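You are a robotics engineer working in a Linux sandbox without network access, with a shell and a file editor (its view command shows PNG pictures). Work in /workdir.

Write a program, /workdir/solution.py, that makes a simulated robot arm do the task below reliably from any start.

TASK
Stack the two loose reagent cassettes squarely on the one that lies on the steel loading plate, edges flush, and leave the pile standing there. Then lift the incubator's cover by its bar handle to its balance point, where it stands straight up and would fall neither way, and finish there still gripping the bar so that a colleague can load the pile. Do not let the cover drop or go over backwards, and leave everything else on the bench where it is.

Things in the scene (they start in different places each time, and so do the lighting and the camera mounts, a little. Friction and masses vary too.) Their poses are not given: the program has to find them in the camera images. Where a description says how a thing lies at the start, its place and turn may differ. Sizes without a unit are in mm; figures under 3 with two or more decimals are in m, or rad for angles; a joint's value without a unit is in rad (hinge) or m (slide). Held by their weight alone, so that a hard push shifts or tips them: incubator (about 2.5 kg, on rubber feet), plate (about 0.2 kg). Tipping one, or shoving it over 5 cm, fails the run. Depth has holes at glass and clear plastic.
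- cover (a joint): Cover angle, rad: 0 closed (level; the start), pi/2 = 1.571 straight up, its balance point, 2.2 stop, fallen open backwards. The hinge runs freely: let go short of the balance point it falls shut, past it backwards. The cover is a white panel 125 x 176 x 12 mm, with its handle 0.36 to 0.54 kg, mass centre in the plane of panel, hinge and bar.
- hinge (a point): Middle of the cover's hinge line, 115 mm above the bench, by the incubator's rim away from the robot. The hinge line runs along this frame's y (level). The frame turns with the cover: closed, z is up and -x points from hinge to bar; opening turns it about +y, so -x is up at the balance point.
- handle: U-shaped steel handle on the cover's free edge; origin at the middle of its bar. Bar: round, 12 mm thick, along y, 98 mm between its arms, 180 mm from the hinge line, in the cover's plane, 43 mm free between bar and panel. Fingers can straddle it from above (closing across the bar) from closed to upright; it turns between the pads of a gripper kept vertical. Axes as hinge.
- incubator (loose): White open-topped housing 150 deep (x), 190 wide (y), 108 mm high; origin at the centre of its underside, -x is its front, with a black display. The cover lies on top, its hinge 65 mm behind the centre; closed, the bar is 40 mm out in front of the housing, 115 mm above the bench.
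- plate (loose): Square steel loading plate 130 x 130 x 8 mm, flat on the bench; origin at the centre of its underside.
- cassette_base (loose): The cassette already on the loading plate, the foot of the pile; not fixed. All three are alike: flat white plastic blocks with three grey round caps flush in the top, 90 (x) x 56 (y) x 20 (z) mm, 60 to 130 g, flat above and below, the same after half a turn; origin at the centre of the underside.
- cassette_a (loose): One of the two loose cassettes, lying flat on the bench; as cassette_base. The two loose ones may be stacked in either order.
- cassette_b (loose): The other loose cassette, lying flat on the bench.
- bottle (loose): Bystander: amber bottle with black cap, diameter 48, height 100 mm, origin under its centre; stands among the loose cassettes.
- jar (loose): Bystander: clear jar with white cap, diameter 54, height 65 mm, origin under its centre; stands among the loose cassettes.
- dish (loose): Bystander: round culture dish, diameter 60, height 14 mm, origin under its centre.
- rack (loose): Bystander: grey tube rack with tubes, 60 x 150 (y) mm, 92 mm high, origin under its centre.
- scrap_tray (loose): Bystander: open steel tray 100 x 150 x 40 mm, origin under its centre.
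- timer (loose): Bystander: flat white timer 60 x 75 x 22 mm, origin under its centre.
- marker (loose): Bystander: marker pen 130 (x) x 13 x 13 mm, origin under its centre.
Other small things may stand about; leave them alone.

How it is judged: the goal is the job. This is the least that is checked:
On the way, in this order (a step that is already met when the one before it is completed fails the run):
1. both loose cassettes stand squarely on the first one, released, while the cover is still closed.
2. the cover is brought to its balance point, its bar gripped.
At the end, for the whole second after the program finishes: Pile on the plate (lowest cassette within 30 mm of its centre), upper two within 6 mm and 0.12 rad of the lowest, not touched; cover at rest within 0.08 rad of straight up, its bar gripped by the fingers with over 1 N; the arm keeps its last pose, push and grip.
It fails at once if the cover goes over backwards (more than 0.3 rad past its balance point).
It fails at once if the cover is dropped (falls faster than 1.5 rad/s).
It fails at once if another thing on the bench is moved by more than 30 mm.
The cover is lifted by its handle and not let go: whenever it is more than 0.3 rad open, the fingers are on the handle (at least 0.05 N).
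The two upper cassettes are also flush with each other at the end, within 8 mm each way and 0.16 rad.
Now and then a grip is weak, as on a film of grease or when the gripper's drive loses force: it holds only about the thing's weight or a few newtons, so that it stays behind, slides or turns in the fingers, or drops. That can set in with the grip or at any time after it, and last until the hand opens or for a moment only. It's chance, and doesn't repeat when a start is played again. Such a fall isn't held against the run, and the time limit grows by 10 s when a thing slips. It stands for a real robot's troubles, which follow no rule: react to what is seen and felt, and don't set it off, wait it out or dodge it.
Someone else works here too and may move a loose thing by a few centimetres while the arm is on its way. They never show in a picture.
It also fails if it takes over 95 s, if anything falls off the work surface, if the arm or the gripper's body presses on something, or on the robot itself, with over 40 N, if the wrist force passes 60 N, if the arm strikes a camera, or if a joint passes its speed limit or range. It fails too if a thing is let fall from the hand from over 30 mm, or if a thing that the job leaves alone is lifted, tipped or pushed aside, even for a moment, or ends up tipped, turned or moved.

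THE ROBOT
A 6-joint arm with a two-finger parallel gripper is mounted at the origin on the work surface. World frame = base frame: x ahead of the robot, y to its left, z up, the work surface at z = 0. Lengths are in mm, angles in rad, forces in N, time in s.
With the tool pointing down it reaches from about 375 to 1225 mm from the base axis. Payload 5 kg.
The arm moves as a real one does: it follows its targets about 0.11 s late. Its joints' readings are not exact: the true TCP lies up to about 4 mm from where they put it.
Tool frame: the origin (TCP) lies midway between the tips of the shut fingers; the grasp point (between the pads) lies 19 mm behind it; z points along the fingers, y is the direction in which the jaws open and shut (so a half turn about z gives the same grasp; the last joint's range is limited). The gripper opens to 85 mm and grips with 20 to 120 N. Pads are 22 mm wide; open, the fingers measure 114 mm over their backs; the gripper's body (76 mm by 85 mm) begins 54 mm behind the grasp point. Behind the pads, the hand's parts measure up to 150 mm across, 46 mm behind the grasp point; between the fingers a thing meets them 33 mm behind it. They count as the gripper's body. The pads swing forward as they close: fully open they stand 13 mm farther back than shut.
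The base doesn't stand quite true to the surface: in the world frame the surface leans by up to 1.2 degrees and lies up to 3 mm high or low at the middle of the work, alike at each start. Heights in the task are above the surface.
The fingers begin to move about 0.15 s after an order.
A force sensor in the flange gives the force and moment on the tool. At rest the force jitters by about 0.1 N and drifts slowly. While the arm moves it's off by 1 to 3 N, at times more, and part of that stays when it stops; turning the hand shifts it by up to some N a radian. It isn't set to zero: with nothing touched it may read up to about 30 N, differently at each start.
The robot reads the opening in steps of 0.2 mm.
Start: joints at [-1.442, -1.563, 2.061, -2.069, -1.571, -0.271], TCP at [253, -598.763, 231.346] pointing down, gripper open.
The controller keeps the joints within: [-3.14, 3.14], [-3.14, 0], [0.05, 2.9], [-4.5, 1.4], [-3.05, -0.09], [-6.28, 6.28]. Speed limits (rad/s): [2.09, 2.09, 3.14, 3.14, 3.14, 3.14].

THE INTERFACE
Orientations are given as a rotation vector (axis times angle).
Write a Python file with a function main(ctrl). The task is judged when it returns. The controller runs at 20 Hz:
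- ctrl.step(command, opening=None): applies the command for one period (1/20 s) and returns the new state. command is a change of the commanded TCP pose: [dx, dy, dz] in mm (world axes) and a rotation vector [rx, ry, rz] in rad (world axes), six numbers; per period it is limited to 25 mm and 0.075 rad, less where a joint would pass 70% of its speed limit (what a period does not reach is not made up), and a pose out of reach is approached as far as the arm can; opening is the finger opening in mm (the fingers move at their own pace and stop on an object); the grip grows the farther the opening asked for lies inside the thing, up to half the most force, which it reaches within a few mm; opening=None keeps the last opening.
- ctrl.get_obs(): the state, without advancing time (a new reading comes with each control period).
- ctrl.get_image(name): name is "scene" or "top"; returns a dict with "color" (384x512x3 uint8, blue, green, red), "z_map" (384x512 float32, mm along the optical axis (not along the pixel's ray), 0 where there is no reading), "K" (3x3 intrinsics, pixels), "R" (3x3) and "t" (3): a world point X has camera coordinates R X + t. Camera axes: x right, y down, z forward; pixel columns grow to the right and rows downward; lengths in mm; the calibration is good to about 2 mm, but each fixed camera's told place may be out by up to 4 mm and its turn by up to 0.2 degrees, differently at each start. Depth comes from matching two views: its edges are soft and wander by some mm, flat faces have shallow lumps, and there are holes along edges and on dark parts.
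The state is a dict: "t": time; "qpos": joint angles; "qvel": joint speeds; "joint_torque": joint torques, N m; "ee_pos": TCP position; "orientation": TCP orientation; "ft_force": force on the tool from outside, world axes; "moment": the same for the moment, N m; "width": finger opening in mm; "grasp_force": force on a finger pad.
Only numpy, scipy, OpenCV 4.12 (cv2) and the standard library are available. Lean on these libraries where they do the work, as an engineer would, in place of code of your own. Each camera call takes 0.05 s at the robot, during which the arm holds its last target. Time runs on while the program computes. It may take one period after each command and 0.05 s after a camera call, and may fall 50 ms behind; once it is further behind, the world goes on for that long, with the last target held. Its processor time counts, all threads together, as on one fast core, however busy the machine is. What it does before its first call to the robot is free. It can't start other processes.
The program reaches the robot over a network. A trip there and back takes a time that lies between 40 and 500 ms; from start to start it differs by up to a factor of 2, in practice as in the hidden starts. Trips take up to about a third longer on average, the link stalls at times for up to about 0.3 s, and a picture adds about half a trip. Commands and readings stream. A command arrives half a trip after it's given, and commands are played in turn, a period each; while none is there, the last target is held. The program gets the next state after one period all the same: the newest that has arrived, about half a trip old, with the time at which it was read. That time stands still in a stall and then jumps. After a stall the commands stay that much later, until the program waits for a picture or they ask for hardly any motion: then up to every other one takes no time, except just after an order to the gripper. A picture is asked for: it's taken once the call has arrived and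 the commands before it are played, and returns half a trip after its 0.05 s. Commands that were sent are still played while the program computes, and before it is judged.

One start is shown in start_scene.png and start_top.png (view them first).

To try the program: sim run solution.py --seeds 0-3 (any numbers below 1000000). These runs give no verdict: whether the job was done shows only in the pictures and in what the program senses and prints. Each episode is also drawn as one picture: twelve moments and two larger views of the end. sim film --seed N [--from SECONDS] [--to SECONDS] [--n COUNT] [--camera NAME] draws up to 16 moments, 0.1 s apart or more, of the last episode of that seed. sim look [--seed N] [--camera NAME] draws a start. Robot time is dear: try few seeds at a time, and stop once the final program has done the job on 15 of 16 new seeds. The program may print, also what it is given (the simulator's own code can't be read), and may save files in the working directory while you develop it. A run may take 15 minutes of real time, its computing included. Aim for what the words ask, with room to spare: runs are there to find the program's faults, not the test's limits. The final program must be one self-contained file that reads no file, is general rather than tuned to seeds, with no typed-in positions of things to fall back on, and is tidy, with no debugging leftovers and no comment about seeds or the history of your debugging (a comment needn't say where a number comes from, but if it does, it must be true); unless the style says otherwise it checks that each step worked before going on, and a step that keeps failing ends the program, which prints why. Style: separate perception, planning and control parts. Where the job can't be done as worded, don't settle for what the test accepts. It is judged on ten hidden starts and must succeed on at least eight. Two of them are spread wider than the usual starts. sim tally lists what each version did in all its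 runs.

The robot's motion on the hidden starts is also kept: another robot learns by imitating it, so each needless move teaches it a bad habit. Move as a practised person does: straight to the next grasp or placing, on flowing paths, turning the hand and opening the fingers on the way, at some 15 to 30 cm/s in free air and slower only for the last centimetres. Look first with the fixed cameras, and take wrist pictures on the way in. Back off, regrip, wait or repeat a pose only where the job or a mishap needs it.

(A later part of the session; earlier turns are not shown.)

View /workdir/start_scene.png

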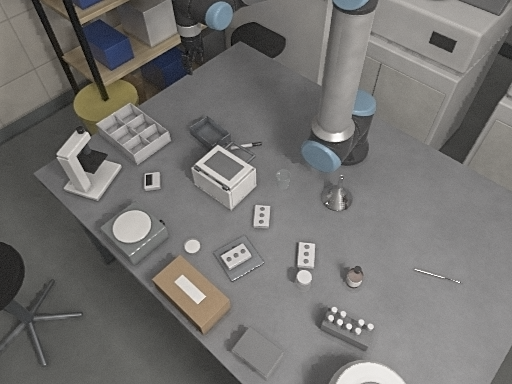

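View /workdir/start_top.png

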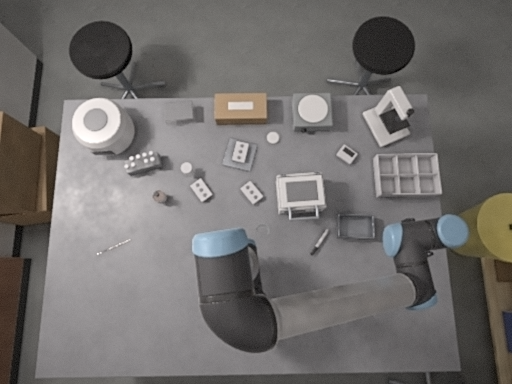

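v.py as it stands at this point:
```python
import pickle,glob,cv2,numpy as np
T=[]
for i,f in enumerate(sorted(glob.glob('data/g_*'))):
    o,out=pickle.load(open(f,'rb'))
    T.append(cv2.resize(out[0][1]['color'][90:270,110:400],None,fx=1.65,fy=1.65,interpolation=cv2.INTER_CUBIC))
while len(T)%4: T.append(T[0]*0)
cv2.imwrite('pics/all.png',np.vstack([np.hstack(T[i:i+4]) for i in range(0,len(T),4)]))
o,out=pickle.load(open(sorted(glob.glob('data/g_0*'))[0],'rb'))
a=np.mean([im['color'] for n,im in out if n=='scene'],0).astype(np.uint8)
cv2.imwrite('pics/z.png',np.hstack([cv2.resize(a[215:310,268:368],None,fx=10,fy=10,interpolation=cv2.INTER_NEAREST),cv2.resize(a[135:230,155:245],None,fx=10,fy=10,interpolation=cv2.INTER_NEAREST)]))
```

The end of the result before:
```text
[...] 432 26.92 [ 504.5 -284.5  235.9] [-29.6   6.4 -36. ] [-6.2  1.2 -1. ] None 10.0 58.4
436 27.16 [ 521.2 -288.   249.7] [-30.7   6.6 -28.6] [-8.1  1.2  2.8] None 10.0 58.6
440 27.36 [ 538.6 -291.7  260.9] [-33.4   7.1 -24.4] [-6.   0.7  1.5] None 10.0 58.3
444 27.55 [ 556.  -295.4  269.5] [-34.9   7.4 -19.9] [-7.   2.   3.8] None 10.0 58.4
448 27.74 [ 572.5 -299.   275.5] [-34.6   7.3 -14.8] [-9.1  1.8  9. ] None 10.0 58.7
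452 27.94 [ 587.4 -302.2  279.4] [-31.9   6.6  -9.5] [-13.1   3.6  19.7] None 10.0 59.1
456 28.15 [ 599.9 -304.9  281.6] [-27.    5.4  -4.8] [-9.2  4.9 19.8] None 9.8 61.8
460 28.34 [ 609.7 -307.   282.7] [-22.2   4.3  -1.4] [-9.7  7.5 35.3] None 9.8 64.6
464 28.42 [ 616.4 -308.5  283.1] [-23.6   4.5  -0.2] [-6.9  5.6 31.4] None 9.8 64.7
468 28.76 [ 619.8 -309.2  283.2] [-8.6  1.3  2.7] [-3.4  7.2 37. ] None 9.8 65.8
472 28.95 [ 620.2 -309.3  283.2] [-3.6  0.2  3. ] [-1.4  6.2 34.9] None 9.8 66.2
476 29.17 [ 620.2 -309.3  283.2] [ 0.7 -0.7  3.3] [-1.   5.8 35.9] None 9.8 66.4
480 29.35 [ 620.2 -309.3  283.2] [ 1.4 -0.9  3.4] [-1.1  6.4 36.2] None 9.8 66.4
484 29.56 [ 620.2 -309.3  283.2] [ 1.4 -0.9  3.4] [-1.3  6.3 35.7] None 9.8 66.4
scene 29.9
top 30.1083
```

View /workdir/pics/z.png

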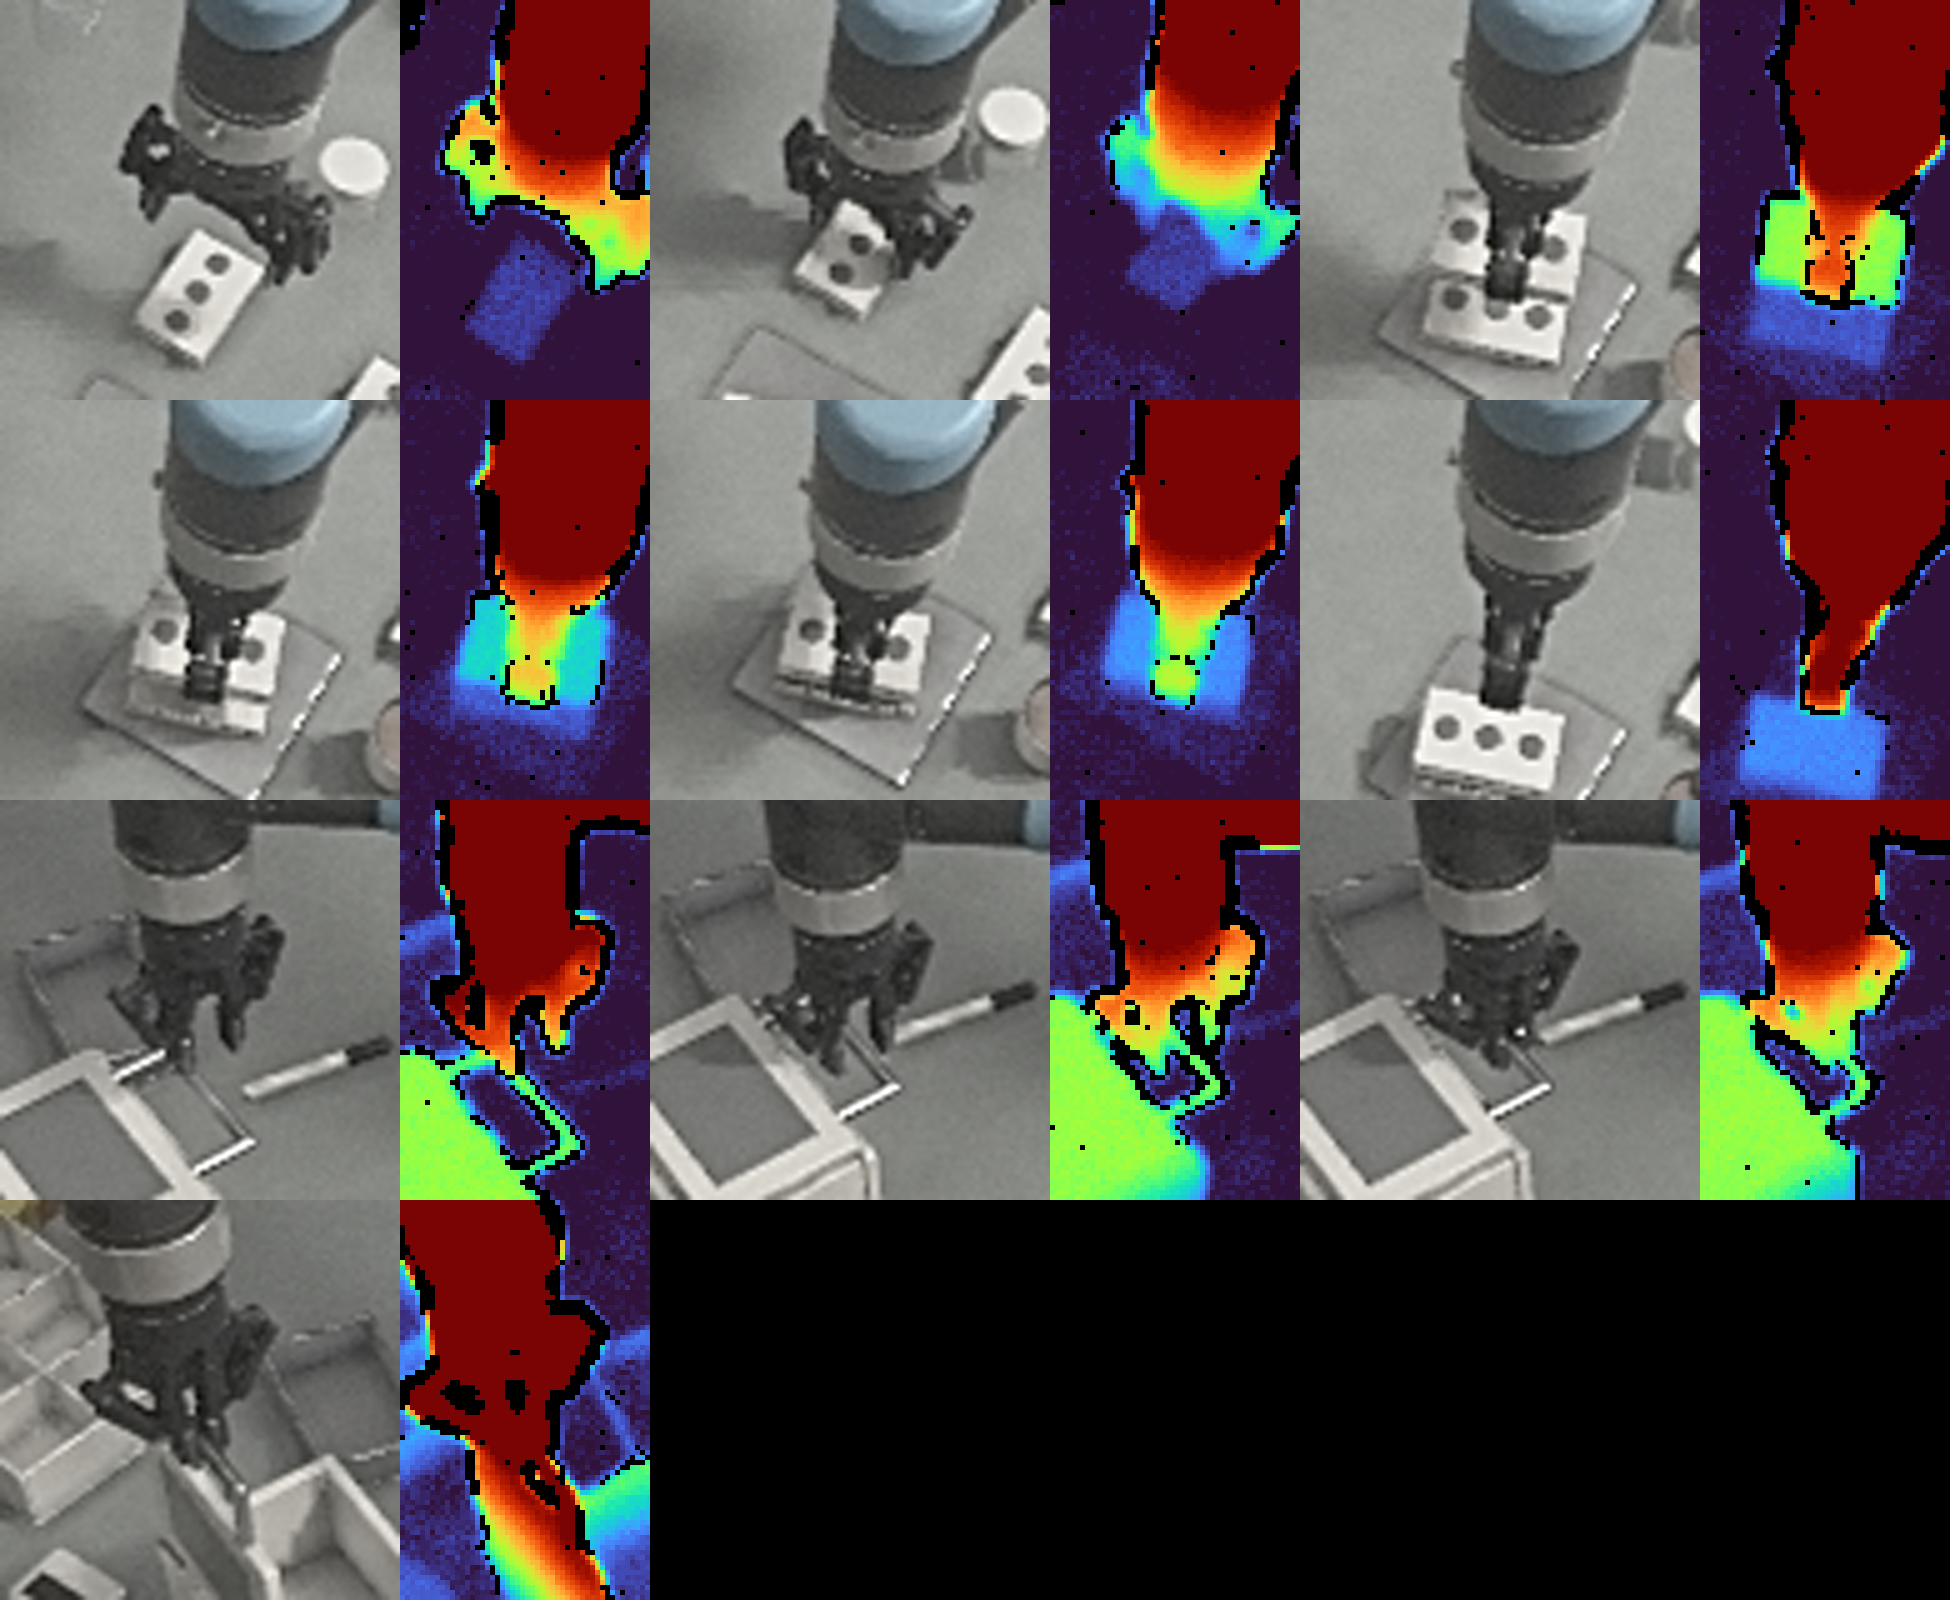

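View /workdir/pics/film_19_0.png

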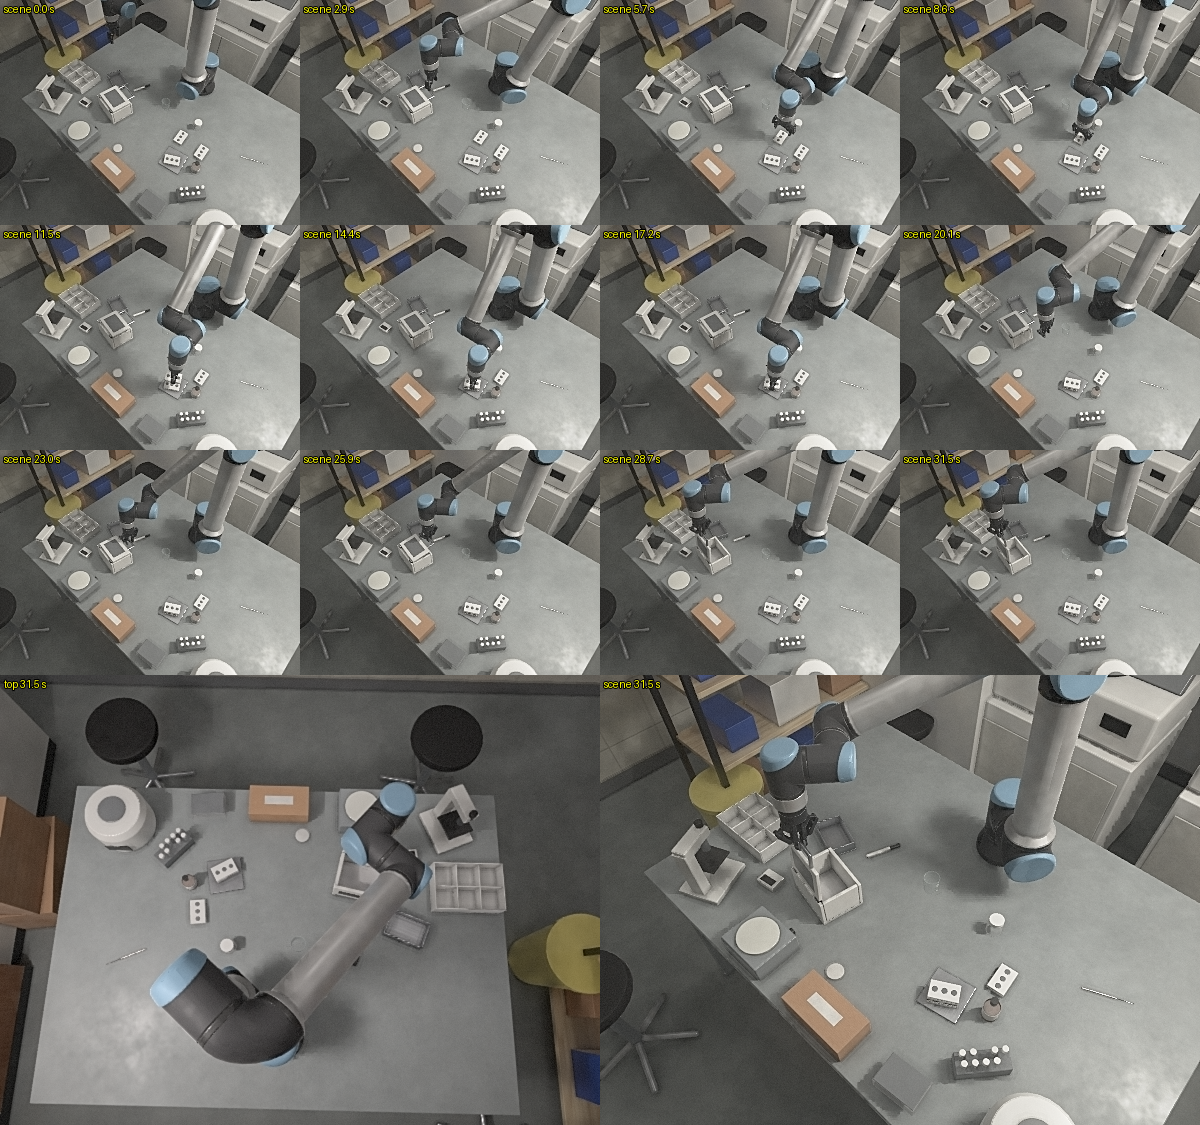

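```bash
cd /workdir; cat > a4.py <<'E'
import pickle,glob,cv2,numpy as np,sys
exec(open('exp.py').read().split('def main')[0])
L=pickle.load(open(sorted(glob.glob('data/r_*'))[0],'rb'))
p=L[0][1]['ee_pos'].copy(); n=0; A=[]
B=Ro.from_rotvec([-.0123,-.0163,0]); O=np.array([600,0,3.])-B.apply([600,0,0]); v0=None
for e in L:
    if e[0]=='step': p+=e[1][:3]; n+=1
    if e[0]=='img' and e[1]=='scene':
        v=V(e[2])
        if v0 is None: v0=v
        v.W=((v.W@v.R.T+v.t)-v0.t)@v0.R
        q=B.inv().apply(e[3]['ee_pos']-O); ok=cv2.erode(v.ok.astype(np.uint8),np.ones((3,3)))>0
        d=v.W[ok]-q; d=d[(np.hypot(d[:,0],d[:,1])<80)&(d[:,2]>0)&(d[:,2]<400)]
        c=-v0.R.T@v0.t-q; c=c[:2]/np.linalg.norm(c[:2])
        out=[]
        for lo,hi in((165,200),(200,250),(170,250)):
            s=d[(d[:,2]>lo)&(d[:,2]<hi)&(d[:,:2]@c>15)]
            r=least_squares(lambda x:np.hypot(*(s[:,:2]-x).T)-45,[0,0],loss='cauchy',f_scale=2); out+=[*r.x,len(s),np.median(abs(r.fun))]
        print(q,np.array(out))
        if n: 
            d[:,:2]-=r.x; A.append(np.c_[d[:,:2]@c,d[:,:2]@[-c[1],c[0]],d[:,2]])
A=np.vstack(A); s=A[abs(A[:,1])<25]
H=np.histogram2d(-s[:,2],np.hypot(s[:,0],s[:,1]),bins=[800,320],range=[[-400,0],[0,80]])[0]
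s=A[(A[:,2]>170)&(A[:,2]<250)]; H2=np.histogram2d(s[:,0],s[:,1],bins=[800,800],range=[[-80,80],[-80,80]])[0]
im=cv2.cvtColor(cv2.dilate(np.clip(np.hstack([H,H2])*255,0,255).astype(np.uint8),np.ones((2,2))),cv2.COLOR_GRAY2BGR); cv2.circle(im,(720,400),225,(0,0,255)); im[::100,:20]=(0,0,255); im[:20,:320:40]=(0,0,255)
cv2.imwrite('pics/z.png',im)
E
python3 a4.py
```

View /workdir/pics/z.png

```text
[ 256.71 -601.56  226.59] [ -2.45  -1.24  95.     3.25   1.27  -4.06 222.     2.     0.79  -3.56 306.     2.31]
[438.63 160.58  69.98] [ -7.67  -0.44  85.     1.37  -7.04   0.98 221.     1.07  -7.2    0.8  302.     1.19]
[439.26 160.59   4.39] [ -8.43   0.19  88.     1.5   -6.62   2.23 192.     0.94  -6.96   1.65 269.     1.18]
[595.54 219.98 109.9 ] [ -6.98   0.74  91.     1.1   -6.03   2.8  241.     0.88  -6.24   2.42 321.     0.95]
[595.53 219.98  64.9 ] [ -3.8   -2.01  71.     1.17  -6.33   2.98 209.     0.93  -5.93   2.33 272.     1.11]
[595.53 219.98  35.91] [ -3.76  -3.52  76.     1.64  -3.82  -1.14 214.     0.99  -3.77  -1.45 278.     1.11]
[595.64 219.99 170.01] [ -4.48   0.38 109.     1.13  -3.63   0.91 296.     0.7   -3.83   0.87 398.     0.77]
[ 448.88 -274.47  159.99] [ -4.02   0.02 105.     2.04  -3.51   0.48 242.     1.43  -3.58   0.42 338.     1.5 ]
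[ 448.86 -274.44   96.01] [ -2.61  -2.11  90.     1.96  -3.81   1.09 222.     1.37  -3.56   0.51 300.     1.49]
[ 448.9  -274.59   96.12] [ -2.71  -2.14  97.     2.16  -2.2    0.14 220.     1.13  -2.38  -0.15 309.     1.31]
[ 626.26 -313.63  279.37] [ -4.69  -0.46 155.     1.9   -3.92  -0.57 343.     1.03  -4.    -0.5  478.     1.17]
```

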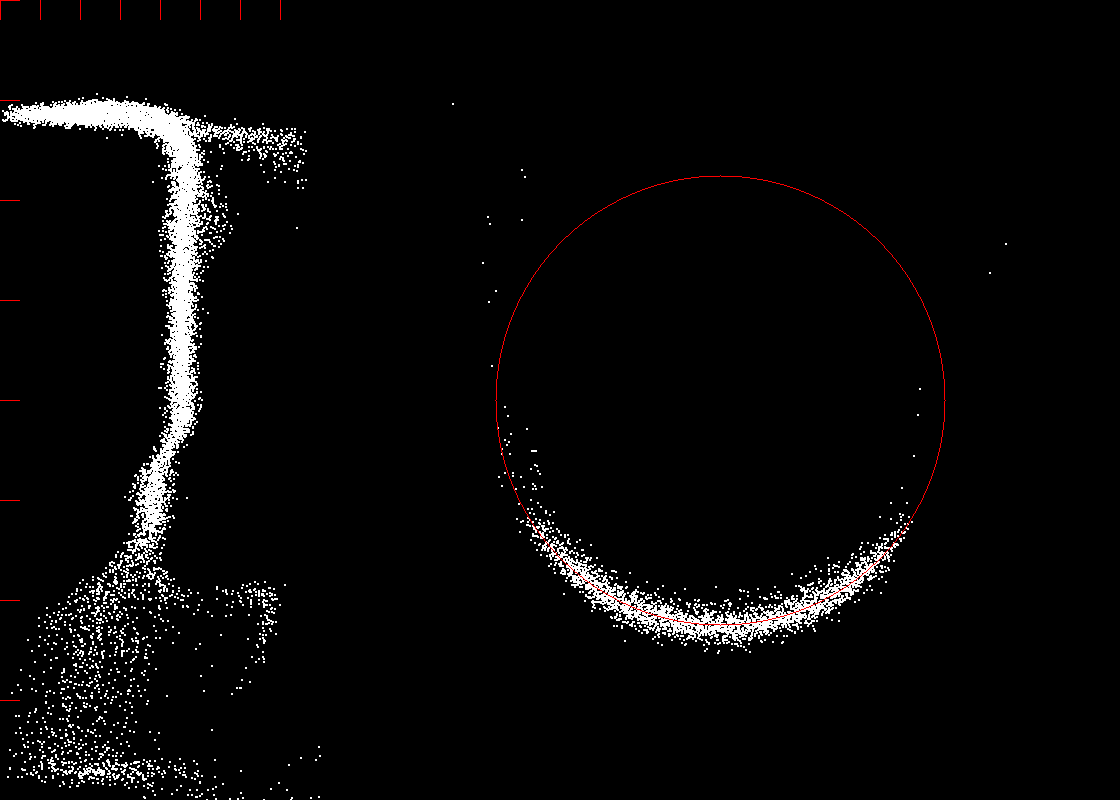

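```bash
cd /workdir; mkdir -p src; cat > src/0_head.py <<'E'
"""Stack two reagent cassettes on a third, then hold the incubator's cover upright.

Perception finds things by their outlines in the fixed cameras, planning chooses
grasps and paths that clear the rest of the bench, and control plays them and checks
each step. Lengths are in mm, angles in rad, forces in N. Everything is expressed in
the bench frame: z = 0 on the surface, x and y as the scene camera sees them.
"""
from dataclasses import dataclass
from itertools import product

import cv2
import numpy as np
from scipy.interpolate import BPoly
from scipy.optimize import least_squares
from scipy.spatial.transform import Rotation

cv2.setNumThreads(1)

# The things
CASSETTE_LENGTH, CASSETTE_WIDTH, CASSETTE_HEIGHT = 90.0, 56.0, 20.0
CAP_PITCH, CAP_RADIUS = 28.0, 8.5
PLATE_SIZE, PLATE_HEIGHT = 130.0, 8.0
HOUSING_SIZE = (150.0, 190.0)
PANEL_SIZE, WINDOW_SIZE, PANEL_TOP = (125.0, 176.0), (85.0, 130.0), 121.0
PANEL_TO_HINGE, HINGE_HEIGHT = 68.5, 115.0
BAR_REACH, BAR_THICKNESS, HANDLE_WIDTH = 180.0, 12.0, 122.0
BENCH_MAX_OFFSET = 3.0

# The robot
PERIOD = 0.05
INNER_REACH, OUTER_REACH = 375.0, 1225.0
WRIST_RADIUS, WRIST_SPAN = 45.0, (195.0, 320.0)  # round part, distances behind the TCP
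LAST_JOINT_RANGE = 5.6

UP = np.array([0.0, 0.0, 1.0])


class StepFailed(Exception):
    """A step cannot be done; the message says why."""


@dataclass(frozen=True)
class Pose:
    """A frame: origin p and axes R (columns)."""
    p: np.ndarray
    R: np.ndarray

    @staticmethod
    def of(x=0.0, y=0.0, z=0.0, yaw=0.0, pitch=0.0, roll=0.0):
        turn = Rotation.from_euler("ZYX", [yaw, pitch, roll])
        return Pose(np.array([x, y, z], float), turn.as_matrix())

    def __matmul__(self, other):
        return Pose(self.place(other.p), self.R @ other.R)

    def inverse(self):
        return Pose(-self.p @ self.R, self.R.T)

    def place(self, local_points):
        return local_points @ self.R.T + self.p

    def local(self, points):
        return (points - self.p) @ self.R

    def moved(self, shift):
        return Pose(self.p + shift, self.R)

    def turn_to(self, other):
        return Rotation.from_matrix(other.R @ self.R.T).as_rotvec()

    @property
    def yaw(self):
        return np.arctan2(self.R[1, 0], self.R[0, 0])

    @property
    def tilt(self):
        return np.arccos(min(abs(self.R[2, 2]), 1.0))


HALF_TURN = Pose.of(yaw=np.pi)


def misfit(a, b):
    """Level distance and angle between two things that look alike after half a turn."""
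    angle = (a.yaw - b.yaw + np.pi / 2) % np.pi - np.pi / 2
    return np.linalg.norm((a.p - b.p)[:2]), abs(angle)


def rectangle_points(length, width, step):
    """Points that fill a rectangle about the origin of the plane z = 0."""
    xs, ys = (np.linspace(-s / 2, s / 2, int(s / step) + 2) for s in (length, width))
    return np.stack(np.meshgrid(xs, ys, [0.0]), -1).reshape(-1, 3)

E
cat > src/1_perc.py <<'E'

# ======================================================================================
# Perception
# ======================================================================================

def unproject(K, depth):
    """Camera coordinates of every pixel."""
    rows, cols = np.indices(depth.shape, dtype=np.float32, sparse=True)
    (fx, _, cx), (_, fy, cy) = K[:2].tolist()
    return np.dstack([(cols - cx) / fx * depth, (rows - cy) / fy * depth, depth])


def fit_plane(points):
    """(a, b, c) of z = a x + b y + c, disregarding outliers."""
    design = np.c_[points[:, :2], np.ones(len(points))]
    keep = np.ones(len(points), bool)
    for _ in range(6):
        plane = np.linalg.lstsq(design[keep], points[keep, 2], rcond=None)[0]
        error = np.abs(points[:, 2] - design @ plane)
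        keep = error <= 3.3 * np.median(error[keep])
    return plane


def plane_frame(plane, about):
    """The frame that lies in a plane and keeps the x and y of the point `about`."""
    a, b, c = plane
    R = Rotation.from_rotvec([b, -a, 0.0]).as_matrix()
    anchor = np.array([about[0], about[1], 0.0])
    return Pose(anchor + UP * (a * about[0] + b * about[1] + c) - R @ anchor, R)


def measure_bench(images):
    """The bench frame in the world frame: the best estimate, and as each camera has it."""
    planes, middles = {}, []
    for name, image in images.items():
        depth = image["z_map"]
        points = unproject(image["K"], depth)[::3, ::3][depth[::3, ::3] > 0]
        points = (points - image["t"]) @ image["R"]
        radius = np.hypot(points[:, 0], points[:, 1])
        ahead = (radius > INNER_REACH) & (points[:, 0] > np.abs(points[:, 1]) / 2)
        points = points[ahead & (np.abs(points[:, 2]) < 30)]
        planes[name] = fit_plane(points)
        middles.append(points.mean(0))
    middle = np.mean(middles, 0)
    plane = np.mean(list(planes.values()), 0)
    height = plane @ [middle[0], middle[1], 1.0]
    plane[2] += np.clip(height, -BENCH_MAX_OFFSET, BENCH_MAX_OFFSET) - height
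    return plane_frame(plane, middle), {n: plane_frame(p, middle) for n, p in planes.items()}


class View:
    """One picture, addressed by points of the bench frame."""

    def __init__(self, image, bench):
        self.K = image["K"]
        self.camera = (Pose(image["t"], image["R"]) @ bench).inverse()
        self.grey = cv2.cvtColor(image["color"].astype(np.float32), cv2.COLOR_BGR2GRAY)
        self.depth = cv2.medianBlur(image["z_map"], 3)

    def sample(self, picture, points, interpolation):
        """Values of a picture at an (n, m, 3) array of points."""
        pixels = (self.camera.local(points) @ self.K.T).astype(np.float32)
        return cv2.remap(picture, pixels[..., :2] / pixels[..., 2:], None, interpolation)

    def brightness(self, points):
        return self.sample(self.grey, points, cv2.INTER_CUBIC)

    def gap(self, points):
        """How far behind the points the seen surface lies; NaN where there is no depth."""
        depth = self.sample(self.depth, points, cv2.INTER_NEAREST)
        return np.where(depth > 0, depth - self.camera.local(points)[..., 2], np.nan)

    def surface(self, points):
        """The seen surface on the lines of sight through the points."""
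        stretch = self.gap(points[None])[0] / self.camera.local(points)[:, 2]
        found = points + (points - self.camera.p) * stretch[:, None]
        return found[np.isfinite(stretch)]

    def cloud(self):
        return self.camera.place(unproject(self.K, self.depth))

    def at_height(self, pose, z):
        """The level pose at height z that looks like the given one."""
        sight = pose.p - self.camera.p
        return Pose.of(*(pose.p + sight * (z - pose.p[2]) / sight[2]), yaw=pose.yaw)


class Outline:
    """The edges of a flat white face with grey marks on it, as points with normals
    that lead from white to dark."""
    CELL = 3.0
    YAWS = np.linspace(0, np.pi, 30, endpoint=False)

    def __init__(self, size, marks):
        border = self.box(size)
        self.points, self.normals = (np.vstack(parts) for parts in zip(border, *marks))
        self.is_mark = np.arange(len(self.points)) >= len(border[0])
        self.weights = np.where(self.is_mark, 1.0, 0.5)
        self.weights /= self.weights.sum()
        self.face = rectangle_points(size[0] - 16, size[1] - 16, 4.0)
        self.reach = int(np.hypot(*size) / 2 / self.CELL) + 1
        self.templates = [self.template(yaw) for yaw in self.YAWS]

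    @staticmethod
    def box(size, sign=1.0):
        points, normals = [], []
        for axis, side in product((0, 1), (-1.0, 1.0)):
            normal, along = side * np.eye(3)[axis], np.eye(3)[1 - axis]
            half = size[1 - axis] / 2 - 4
            for s in np.linspace(-half, half, int(half / 1.75) + 1):
                points.append(normal * size[axis] / 2 + along * s)
                normals.append(normal * sign)
        return np.array(points), np.array(normals)

    @staticmethod
    def disc(x, radius):
        angles = np.linspace(0, 2 * np.pi, 16, endpoint=False)
        outward = np.c_[np.cos(angles), np.sin(angles), np.zeros_like(angles)]
        return outward * radius + [x, 0.0, 0.0], -outward

    def template(self, yaw):
        turn = Pose.of(yaw=yaw)
        cells = np.rint(turn.place(self.points) / self.CELL).astype(int) + self.reach
        template = np.zeros((2 * self.reach + 1, 2 * self.reach + 1, 2), np.float32)
        darkening = turn.place(self.normals)[:, :2] * self.weights[:, None]
        np.add.at(template, (cells[:, 1], cells[:, 0]), darkening)
        return template

    def guesses(self, view, plane, radius, count, max_turn=np.pi):
        """The likeliest poses in a plane, near its origin, by matching edge directions."""
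        cells = int(radius / self.CELL) + self.reach
        axis = np.arange(-cells, cells + 1) * self.CELL
        grid = plane.place(np.stack(np.meshgrid(axis, axis, [0.0]), -1)[:, :, 0])
        in_plane = (np.abs(view.gap(grid)) < 13).astype(np.uint8)
        in_plane = cv2.morphologyEx(in_plane, cv2.MORPH_OPEN, np.ones((4, 4)))
        in_plane = cv2.dilate(in_plane, np.ones((7, 7)))
        if not in_plane.any():
            return []
        darkness = -np.log(view.brightness(grid).clip(10))
        edges = np.dstack([cv2.Sobel(darkness, -1, 1, 0), cv2.Sobel(darkness, -1, 0, 1)])
        edges *= (in_plane / np.hypot(np.linalg.norm(edges, axis=2), 0.6))[..., None]
        turns = np.flatnonzero(np.minimum(self.YAWS, np.pi - self.YAWS) <= max_turn)
        scores = np.array([cv2.matchTemplate(edges, self.templates[k], cv2.TM_CCORR)
                           for k in turns])
        best, poses = scores.max(0), []
        for _ in range(count):
            row, col = np.unravel_index(best.argmax(), best.shape)
            if best[row, col] < 0.1:
                break
            yaw = self.YAWS[turns[scores[:, row, col].argmax()]]
            yaw -= np.pi * (yaw > np.pi / 2)
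            poses.append(plane @ Pose.of(axis[col + self.reach], axis[row + self.reach], yaw=yaw))
            cv2.circle(best, (int(col), int(row)), 5, 0.0, -1)
        return poses

    def edge_errors(self, view, pose, span):
        """For each point: where along its normal the edge is, how clear, whether in sight."""
        steps = np.arange(-span, span + 0.1, 0.5)
        lines = pose.place(self.points[:, None] + self.normals[:, None] * steps[:, None])
        light = view.brightness(lines)
        fall = (light[:, :-4] - light[:, 4:]) / light.max(1, keepdims=True).clip(10)
        peak = np.maximum(fall - 0.6 * fall.max(1, keepdims=True), 0) + 1e-9
        errors = peak @ steps[2:-2] / peak.sum(1)
        inside = (fall.argmax(1) > 0) & (fall.argmax(1) < fall.shape[1] - 1)
        clarity = np.clip((fall.max(1) - 0.03) / 0.07, 0, 1) * inside
        return errors, clarity, ~(view.gap(lines[:, ::4]) < -16).any(1)

    def fit(self, view, pose, turning=True):
        """Slide a pose in its plane onto the edges. Returns it and a score, 0 for no match."""
        (x, y, _), (nx, ny, _) = self.points.T, self.normals.T
        jacobian = np.c_[nx, ny, (x * ny - y * nx) * turning]
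        for span, scale in ((6.0, 3.0), (5.0, 2.0), (4.5, 1.0), (4.5, 0.7), (4.5, 0.7)):
            errors, clarity, visible = self.edge_errors(view, pose, span)
            weights = self.weights * clarity * visible / (1 + (errors / scale) ** 2)
            normal = jacobian.T @ (jacobian * weights[:, None]) + np.diag([1e-3, 1e-3, 1.0])
            dx, dy, turn = np.linalg.solve(normal, jacobian.T @ (weights * errors))
            pose = pose @ Pose.of(dx, dy, yaw=turn)
        matched = visible & (clarity > 0.3) & (np.abs(errors) < 1.5)
        marks, marks_in_sight = matched[self.is_mark].mean(), visible[self.is_mark].mean()
        if marks < max(0.2, 0.65 * marks_in_sight) or self.weights @ matched < 0.2:
            return pose, 0.0
        return pose, max(self.weights @ (matched - 0.5 * (visible & ~matched)), 0.0)

    def locate(self, view, expected, radius, max_turn=np.pi):
        """The best match in the plane of the expected pose, near it; None if there is none."""
        fits = [self.fit(view, guess, turning=max_turn > 0)
                for guess in self.guesses(view, expected, radius, 3, max_turn)]
        pose, score = max(fits, key=lambda fit: fit[1], default=(None, 0.0))
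        return pose if score > 0 else None


CASSETTE = Outline((CASSETTE_LENGTH, CASSETTE_WIDTH),
                   [Outline.disc(k * CAP_PITCH, CAP_RADIUS) for k in (-1, 0, 1)])
COVER = Outline(PANEL_SIZE, [Outline.box(WINDOW_SIZE, -1.0)])
E
cat > t1.py <<'E'
import pickle,glob,time
exec(open('src/0_head.py').read()+open('src/1_perc.py').read())
np.set_printoptions(precision=2,suppress=True,linewidth=200)
for f in sorted(glob.glob('data/g_*')):
    o,out=pickle.load(open(f,'rb')); ims=dict(out[:2])
    t0=time.process_time(); b,fr=measure_bench(ims); t1=time.process_time()
    print(f, b.place(np.array([600,0,0.])), b.R[:,2]*1000, round(t1-t0,3))
    for n in ims:
        t0=time.process_time(); v=View(ims[n],fr[n]); gs=CASSETTE.guesses(v,Pose.of(550,100,24),480,8); t1=time.process_time()
        fs=[CASSETTE.fit(v,g) for g in gs]; t2=time.process_time()
        c=COVER.locate(v,Pose.of(550,0,121),450); t3=time.process_time()
        print('  ',n,np.array([s for p,s in fs]),np.array([np.median(v.surface(p.place(CASSETTE.face))[:,2]) for p,s in fs if s>0]),c.p,round(c.yaw,3),round(COVER.fit(v,c)[1],2),np.array([t1-t0,t2-t1,t3-t2]))
L=pickle.load(open(sorted(glob.glob('data/r_*'))[0],'rb')); I=[e for e in L if e[0]=='img']
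b,fr=measure_bench({e[1]:e[2] for e in I[:2]})
for e in I[1::1]:
    if e[1]!='scene': continue
    v=View(e[2],fr['scene']); h=b.local(e[3]['ee_pos']); print(h)
    for name,ex in(('A',Pose.of(438,160,20,.14)),('base',Pose.of(595,220,28,2.08)),('top',Pose.of(595,220,48,2.08)),('held',Pose.of(h[0],h[1],h[2]+15.6,2.08))):
        t0=time.process_time(); p=CASSETTE.locate(v,ex,50)
        if p: print('    ',name,p.p,round(p.yaw,3),round(CASSETTE.fit(v,p)[1],2),round(time.process_time()-t0,3))
E
python3 t1.py
```

```text
data/g_0_6883.pkl [599.99   0.01   0.09] [-14.45  12.19 999.82] 0.016
   top [0.   0.   0.72 0.   0.   0.   0.   0.  ] [18.68] [ 558.13 -298.75  121.  ] -0.215 0.67 [0.49 0.02 0.37]
   scene [0.98 1.   0.87 0.48 0.39 0.4  0.35 0.3 ] [26.56 19.47 18.42 19.24 25.4  25.11 17.63 18.03] [ 556.03 -299.65  121.  ] -0.211 0.73 [0.46 0.03 0.39]
data/g_1799219202635.pkl [599.99   0.01   4.43] [-15.99  14.97 999.76] 0.012
   top [0.79 0.82 0.41 0.   0.   0.   0.   0.  ] [21.36 19.26 28.61] [ 472.36 -364.72  121.  ] -0.429 0.56 [0.46 0.03 0.39]
   scene [0.99 0.93 0.83 0.41 0.36 0.   0.33 0.  ] [26.59 19.5  17.65 25.33 25.51 18.48] [ 477.02 -357.74  121.  ] -0.433 0.59 [0.47 0.03 0.35]
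data/g_1799219202676.pkl [599.99   0.01   4.28] [-18.02  13.12 999.75] 0.008
   top [0.82 0.69 0.58 0.   0.   0.   0.   0.  ] [19.33 27.06 18.99] [ 570.79 -222.86  121.  ] -0.284 0.55 [0.4  0.02 0.29]
   scene [0.98 0.98 1.   0.4  0.38 0.39 0.4  0.  ] [18.41 19.21 26.31 16.65 24.62 17.97 25.77] [ 572.52 -225.19  121.  ] -0.28 0.85 [0.36 0.02 0.28]
data/g_1799219202772.pkl [599.99   0.01   4.41] [-15.17  13.9  999.79] 0.01
   top [0.   0.85 0.   0.   0.   0.   0.   0.  ] [19.6] [ 594.01 -159.18  121.  ] -0.179 0.48 [0.37 0.02 0.27]
   scene [0.98 0.97 0.84 0.45 0.42 0.35 0.47 0.47] [19.23 27.73 19.64 19.41 18.1  18.19 26.11 27.07] [ 598.87 -159.15  121.  ] -0.175 0.68 [0.36 0.02 0.29]
data/g_1799219202811.pkl [599.99   0.01   2.03] [-14.32  12.77 999.82] 0.008
   top [0.66 0.   0.62 0.   0.   0.   0.   0.  ] [26.47 17.81] [ 492.24 -323.1   121.  ] -0.234 0.63 [0.36 0.03 0.3 ]
   scene [0.97 0.94 0.95 0.37 0.42 0.   0.4  0.43] [19.41 18.25 25.13 17.09 18.64 22.66 23.63] [ 487.83 -325.12  121.  ] -0.231 0.83 [0.37 0.02 0.27]
data/g_1799219207302.pkl [599.99   0.01   2.77] [-16.15  13.49 999.78] 0.007
   top [0.82 0.74 0.   0.   0.   0.   0.39 0.  ] [20.09 18.29 26.55] [ 555.03 -213.12  121.  ] -0.29 0.64 [0.35 0.02 0.4 ]
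   scene [0.91 0.86 0.88 0.42 0.42 0.35 0.   0.  ] [28.8  18.92 17.3  16.48 27.49 17.9 ] [ 550.21 -212.54  121.  ] -0.3 0.8 [0.45 0.02 0.4 ]
data/g_1799219207470.pkl [599.99   0.01   4.3 ] [-16.27  15.13 999.75] 0.013
   top [0.78 0.76 0.76 0.   0.   0.   0.   0.  ] [20.17 17.15 26.3 ] [ 474.43 -223.52  121.  ] 0.277 0.7 [0.49 0.03 0.44]
   scene [0.91 0.85 0.65 0.42 0.   0.   0.25 0.  ] [18.49 17.49 27.31 16.63 25.9 ] [ 481.56 -225.77  121.  ] 0.29 0.51 [0.5  0.03 0.38]
data/g_1799219207512.pkl [599.99   0.01   4.12] [-15.73  10.4  999.82] 0.013
   top [0.61 0.   0.61 0.   0.   0.   0.   0.  ] [27.38 18.69] [ 539.91 -336.75  121.  ] -0.115 0.64 [0.56 0.03 0.44]
   scene [0.88 0.94 0.94 0.39 0.32 0.34 0.28 0.35] [27.54 17.11 18.77 16.23 18.33 16.01 27.15 16.52] [ 546.04 -334.34  121.  ] -0.109 0.77 [0.53 0.02 0.37]
data/g_1799219207905.pkl [599.99   0.01   2.06] [-16.29  12.33 999.79] 0.014
   top [0.84 0.91 0.87 0.   0.   0.   0.   0.  ] [27.74 18.34 19.74] [ 578.01 -215.32  121.  ] 0.012 0.65 [0.49 0.02 0.33]
   scene [1.   0.97 0.85 0.43 0.   0.43 0.35 0.  ] [20.01 19.35 24.95 17.   23.7  19.18] [ 571.35 -217.48  121.  ] 0.014 0.8 [0.44 0.03 0.37]
data/g_1799219211728.pkl [599.99   0.01   2.28] [-17.3   12.66 999.77] 0.014
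Traceback (most recent call last):
  File "/workdir/t1.py", line 12, in <module>
    print('  ',n,np.array([s for p,s in fs]),np.array([np.median(v.surface(p.place(CASSETTE.face))[:,2]) for p,s in fs if s>0]),c.p,round(c.yaw,3),round(COVER.fit(v,c)[1],2),np.array([t1-t0,t2-t1,t3-t2]))
                                                                                                                                ^^^
AttributeError: 'NoneType' object has no attribute 'p'
```

```bash
cd /workdir; python3 - <<'E'
s=open('src/1_perc.py').read()
s=s.replace("fall = (light[:, :-4] - light[:, 4:])","fall = (light[:, :-6] - light[:, 6:])").replace("steps[2:-2]","steps[3:-3]")
s=s.replace("((6.0, 3.0), (5.0, 2.0), (4.5, 1.0), (4.5, 0.7), (4.5, 0.7))","((6.5, 3.0), (5.5, 2.0), (5.5, 1.0), (5.5, 0.7), (5.5, 0.7))")
s=s.replace("(fall.max(1) - 0.03) / 0.07","(fall.max(1) - 0.02) / 0.08")
s=s.replace("""        if marks < max(0.2, 0.65 * marks_in_sight) or self.weights @ matched < 0.2:
""","""        seen_through = np.mean(view.gap(pose.place(self.face)[None]) > 14)
        if marks < max(0.2, 0.6 * marks_in_sight) or seen_through > 0.12:
""")
s=s.replace("""        if not in_plane.any():
            return []
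""","")
s=s.replace("""        return pose if score > 0 else None
""","""        return pose if score > 0.15 else None
""")
s=s.replace("""    def at_height(""",'''    def patches(self, low, high, min_pixels):
        """Centre and radius of each patch within reach that lies between two heights."""
        cloud = self.cloud()
        radius = np.hypot(cloud[..., 0], cloud[..., 1])
        mask = (cloud[..., 2] > low) & (cloud[..., 2] < high) & (self.depth > 0)
        mask &= (radius > INNER_REACH - 50) & (radius < OUTER_REACH)
        mask = cv2.morphologyEx(mask.astype(np.uint8), cv2.MORPH_OPEN, np.ones((6, 6)))
        _, labels, stats, _ = cv2.connectedComponentsWithStats(mask)
        for label in np.flatnonzero(stats[1:, cv2.CC_STAT_AREA] >= min_pixels) + 1:
            points = cloud[labels == label]
            yield np.median(points, 0), np.ptp(points[:, :2], axis=0).max() / 2

    def at_height(''')
open('src/1_perc.py','w').write(s)
s=open('t1.py').read()
s=s.replace("gs=CASSETTE.guesses(v,Pose.of(550,100,24),480,8);","gs=list(v.patches(13,38,90));")
s=s.replace("fs=[CASSETTE.fit(v,g) for g in gs];","fs=[CASSETTE.locate(v,Pose.of(*c),max(r-20,20)) for c,r in gs]; fs=[CASSETTE.fit(v,p) if p else (0,0) for p in fs];")
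s=s.replace("c=COVER.locate(v,Pose.of(550,0,121),450);","cs=[COVER.locate(v,Pose.of(*c[:2],121),30) for c,r in v.patches(110,132,600)]; c=[c for c in cs if c][0];")
s=s.replace("print('  ',n,","print('  ',n,len(cs),")
open('t1.py','w').write(s)
E
python3 t1.py
```

```text
data/g_0_6883.pkl [599.99   0.01   0.09] [-14.45  12.19 999.82] 0.017
   top 1 [0.   0.   0.   0.63 0.54] [18.65 18.69] [ 558.1  -298.79  121.  ] -0.215 0.73 [0.03 0.17 0.07]
   scene 1 [0.   0.   0.83 1.   0.97] [18.47 19.45 26.56] [ 556.06 -299.58  121.  ] -0.21 0.71 [0.02 0.17 0.07]
data/g_1799219202635.pkl [599.99   0.01   4.43] [-15.99  14.97 999.76] 0.01
   top 1 [0.   0.36 0.   0.76 0.74] [28.5  19.32 21.34] [ 472.24 -364.72  121.  ] -0.429 0.59 [0.02 0.21 0.09]
   scene 1 [0.   0.   0.83 0.99 0.9 ] [17.66 26.61 19.53] [ 477.04 -357.7   121.  ] -0.433 0.57 [0.02 0.21 0.08]
data/g_1799219202676.pkl [599.99   0.01   4.28] [-18.02  13.12 999.75] 0.012
   top 1 [0.   0.6  0.   0.52 0.71] [27.08 19.04 19.34] [ 570.65 -222.88  121.  ] -0.283 0.51 [0.02 0.21 0.09]
   scene 1 [0.   0.   0.95 1.   1.  ] [18.39 26.31 19.15] [ 572.52 -225.21  121.  ] -0.28 0.84 [0.02 0.23 0.09]
data/g_1799219202772.pkl [599.99   0.01   4.41] [-15.17  13.9  999.79] 0.014
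   top 1 [0.   0.   0.   0.   0.82] [19.7] [ 593.98 -159.09  121.  ] -0.179 0.48 [0.02 0.21 0.11]
   scene 1 [0.   0.   0.86 0.97 1.  ] [19.66 27.71 19.24] [ 598.86 -159.21  121.  ] -0.175 0.7 [0.02 0.22 0.07]
data/g_1799219202811.pkl [599.99   0.01   2.03] [-14.32  12.77 999.82] 0.01
   top 1 [0.   0.   0.65 0.   0.62] [26.46 17.85] [ 492.03 -323.12  121.  ] -0.235 0.58 [0.02 0.18 0.08]
   scene 1 [0.   0.   0.94 1.   0.94] [25.14 19.44 18.26] [ 487.85 -325.13  121.  ] -0.231 0.84 [0.02 0.23 0.09]
data/g_1799219207302.pkl [599.99   0.01   2.77] [-16.15  13.49 999.78] 0.014
   top 1 [0.   0.39 0.   0.   0.73 0.75] [26.54 18.27 20.1 ] [ 554.94 -213.11  121.  ] -0.29 0.6 [0.02 0.24 0.09]
   scene 1 [0.   0.   0.86 0.89 0.85] [18.87 28.74 17.33] [ 550.24 -212.56  121.  ] -0.3 0.8 [0.02 0.2  0.08]
data/g_1799219207470.pkl [599.99   0.01   4.3 ] [-16.27  15.13 999.75] 0.012
   top 1 [0.   0.72 0.   0.69 0.7 ] [26.32 20.17 17.17] [ 474.39 -223.5   121.  ] 0.277 0.69 [0.02 0.18 0.08]
   scene 1 [0.   0.   0.   0.83 0.89 0.63] [17.52 18.52 27.34] [ 481.53 -225.67  121.  ] 0.291 0.5 [0.02 0.2  0.07]
data/g_1799219207512.pkl [599.99   0.01   4.12] [-15.73  10.4  999.82] 0.013
   top 1 [0.   0.53 0.   0.   0.55] [27.38 18.7 ] [ 539.88 -336.9   121.  ] -0.114 0.63 [0.02 0.21 0.09]
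   scene 1 [0.   0.   0.97 0.85 0.94] [17.1  27.48 18.83] [ 546.05 -334.36  121.  ] -0.109 0.76 [0.02 0.2  0.09]
data/g_1799219207905.pkl [599.99   0.01   2.06] [-16.29  12.33 999.79] 0.011
   top 1 [0.   0.   0.83 0.81 0.81] [18.38 27.71 19.74] [ 578.03 -215.35  121.  ] 0.012 0.72 [0.02 0.21 0.08]
   scene 1 [0.   0.   0.85 0.93 0.98] [24.95 19.37 20.01] [ 571.36 -217.58  121.  ] 0.013 0.79 [0.02 0.22 0.09]
data/g_1799219211728.pkl [599.99   0.01   2.28] [-17.3   12.66 999.77] 0.013
Traceback (most recent call last):
  File "/workdir/t1.py", line 11, in <module>
    cs=[COVER.locate(v,Pose.of(*c[:2],121),30) for c,r in v.patches(110,132,600)]; c=[c for c in cs if c][0]; t3=time.process_time()
                                                                                     ~~~~~~~~~~~~~~~~~~~~^^^
IndexError: list index out of range
```

```bash
cd /workdir; cat > t2.py <<'E'
import pickle,glob,time
exec(open('src/0_head.py').read()+open('src/1_perc.py').read())
np.set_printoptions(precision=2,suppress=True,linewidth=200)
T=[]
for f in sorted(glob.glob('data/g_*'))[:12]:
    o,out=pickle.load(open(f,'rb')); ims=dict(out[:2]); b,fr=measure_bench(ims)
    vs={n:View(ims[n],fr[n]) for n in ims}; v=vs['scene']
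    cs=[CASSETTE.locate(v,Pose.of(*c),25) for c,r in v.patches(13,38,90)]; cs=[c for c in cs if c]
    c=[COVER.locate(v,Pose.of(*c[:2],121),30) for c,r in v.patches(110,132,600)][0]
    for n,v in vs.items():
        row=[]
        for O,p in((CASSETTE,cs[0]),(COVER,c)):
            g=O.guesses(v,p,20,1)[0]; q,s=O.fit(v,g); e,cl,vis=O.edge_errors(v,q,5.5)
            for m in(O.is_mark,~O.is_mark): row+=[np.median(e[m]),np.std(e[m&(cl>.3)]),cl[m].mean(),vis[m].mean()]
            row.append(s)
        print(n[0],np.array(row))
E
python3 t2.py
```

```text
t [ 1.32  0.7   1.    1.    0.95  0.51  1.    1.    0.53  0.76  0.71  1.    1.   -0.27  0.92  0.89  1.    0.72]
s [-0.25  0.62  1.    1.   -0.17  0.94  1.    1.    0.83  0.03  0.35  1.    1.    0.32  1.61  0.84  1.    0.71]
t [ 1.03  0.51  1.    1.    0.46  0.66  1.    1.    0.77  0.97  0.58  1.    1.   -1.1   0.88  0.83  1.    0.56]
s [-0.1   0.59  1.    1.   -0.45  1.11  0.99  1.    0.83  0.5   0.63  1.    1.   -0.2   1.35  0.71  1.    0.57]
t [ 0.97  0.62  1.    1.    0.88  0.56  1.    1.    0.74  0.89  0.94  1.    1.   -0.19  1.27  0.86  1.    0.51]
s [-0.62  0.48  1.    1.   -0.39  0.29  1.    1.    0.95  0.14  0.42  1.    1.   -0.29  1.01  0.89  1.    0.84]
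t [ 1.06  0.47  1.    1.    0.59  0.43  1.    1.    0.82  1.15  0.71  1.    1.   -0.19  1.17  0.81  1.    0.47]
s [ 0.51  0.58  1.    1.    0.19  0.73  0.89  1.    0.86  0.45  0.7   1.    1.   -0.09  1.36  0.98  1.    0.7 ]
t [ 1.1   0.73  1.    1.    0.74  0.78  1.    1.    0.65  0.55  0.87  1.    1.   -0.56  1.18  0.83  1.    0.58]
s [-0.24  0.44  1.    1.   -0.28  0.62  0.94  1.    0.94  0.13  0.42  1.    1.    0.13  1.34  0.94  1.    0.84]
t [ 1.22  0.45  1.    1.    0.52  0.48  1.    1.    0.76  1.03  0.66  1.    1.   -0.41  0.96  0.88  1.    0.62]
s [-0.05  0.66  1.    1.   -0.29  0.94  0.89  1.    0.86  0.04  0.5   1.    1.   -0.26  1.42  1.    1.    0.8 ]
t [ 1.12  0.62  1.    1.    0.67  0.61  1.    1.    0.65  0.65  0.59  1.    1.   -0.69  1.24  0.9   1.    0.69]
s [-0.91  0.69  1.    1.   -0.47  0.35  1.    1.    0.83 -0.85  0.68  1.    1.   -0.83  0.99  0.66  1.    0.5 ]
t [ 1.22  0.58  1.    1.    0.51  0.78  1.    1.    0.58  0.91  0.71  1.    1.   -0.64  1.05  0.95  1.    0.64]
s [-0.14  0.52  1.    1.   -0.12  0.71  1.    1.    0.97  0.23  0.48  1.    1.   -0.25  1.46  1.    1.    0.76]
t [ 1.05  0.51  1.    1.    0.28  0.37  1.    1.    0.81  0.88  0.54  1.    1.   -0.54  1.05  0.84  1.    0.73]
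s [-0.16  0.69  1.    1.   -0.13  1.25  1.    1.    0.85 -0.05  0.44  1.    1.    0.3   1.5   0.97  1.    0.79]
t [ 1.23  0.57  1.    1.    0.88  0.72  1.    1.    0.6   1.28  0.67  0.99  1.   -0.83  1.13  0.8   1.    0.  ]
s [-0.08  0.5   1.    1.   -0.31  0.66  1.    1.    0.97  0.08  0.3   1.    1.   -0.17  1.16  1.    1.    0.85]
t [ 0.26  0.52  1.    1.    0.29  0.47  1.    1.    1.    0.87  0.53  1.    1.   -0.75  1.15  0.92  1.    0.69]
s [-0.05  0.53  1.    1.   -0.13  0.75  0.99  1.    0.95  0.23  0.65  1.    1.   -1.07  1.31  0.98  1.    0.7 ]
t [ 1.57  0.77  1.    1.    0.59  0.61  1.    1.    0.    1.08  0.74  1.    1.   -1.14  1.08  0.88  1.    0.49]
s [-0.25  0.45  1.    1.   -0.23  0.51  1.    1.    0.98  0.24  0.39  1.    1.   -0.04  1.33  0.9   1.    0.77]
```

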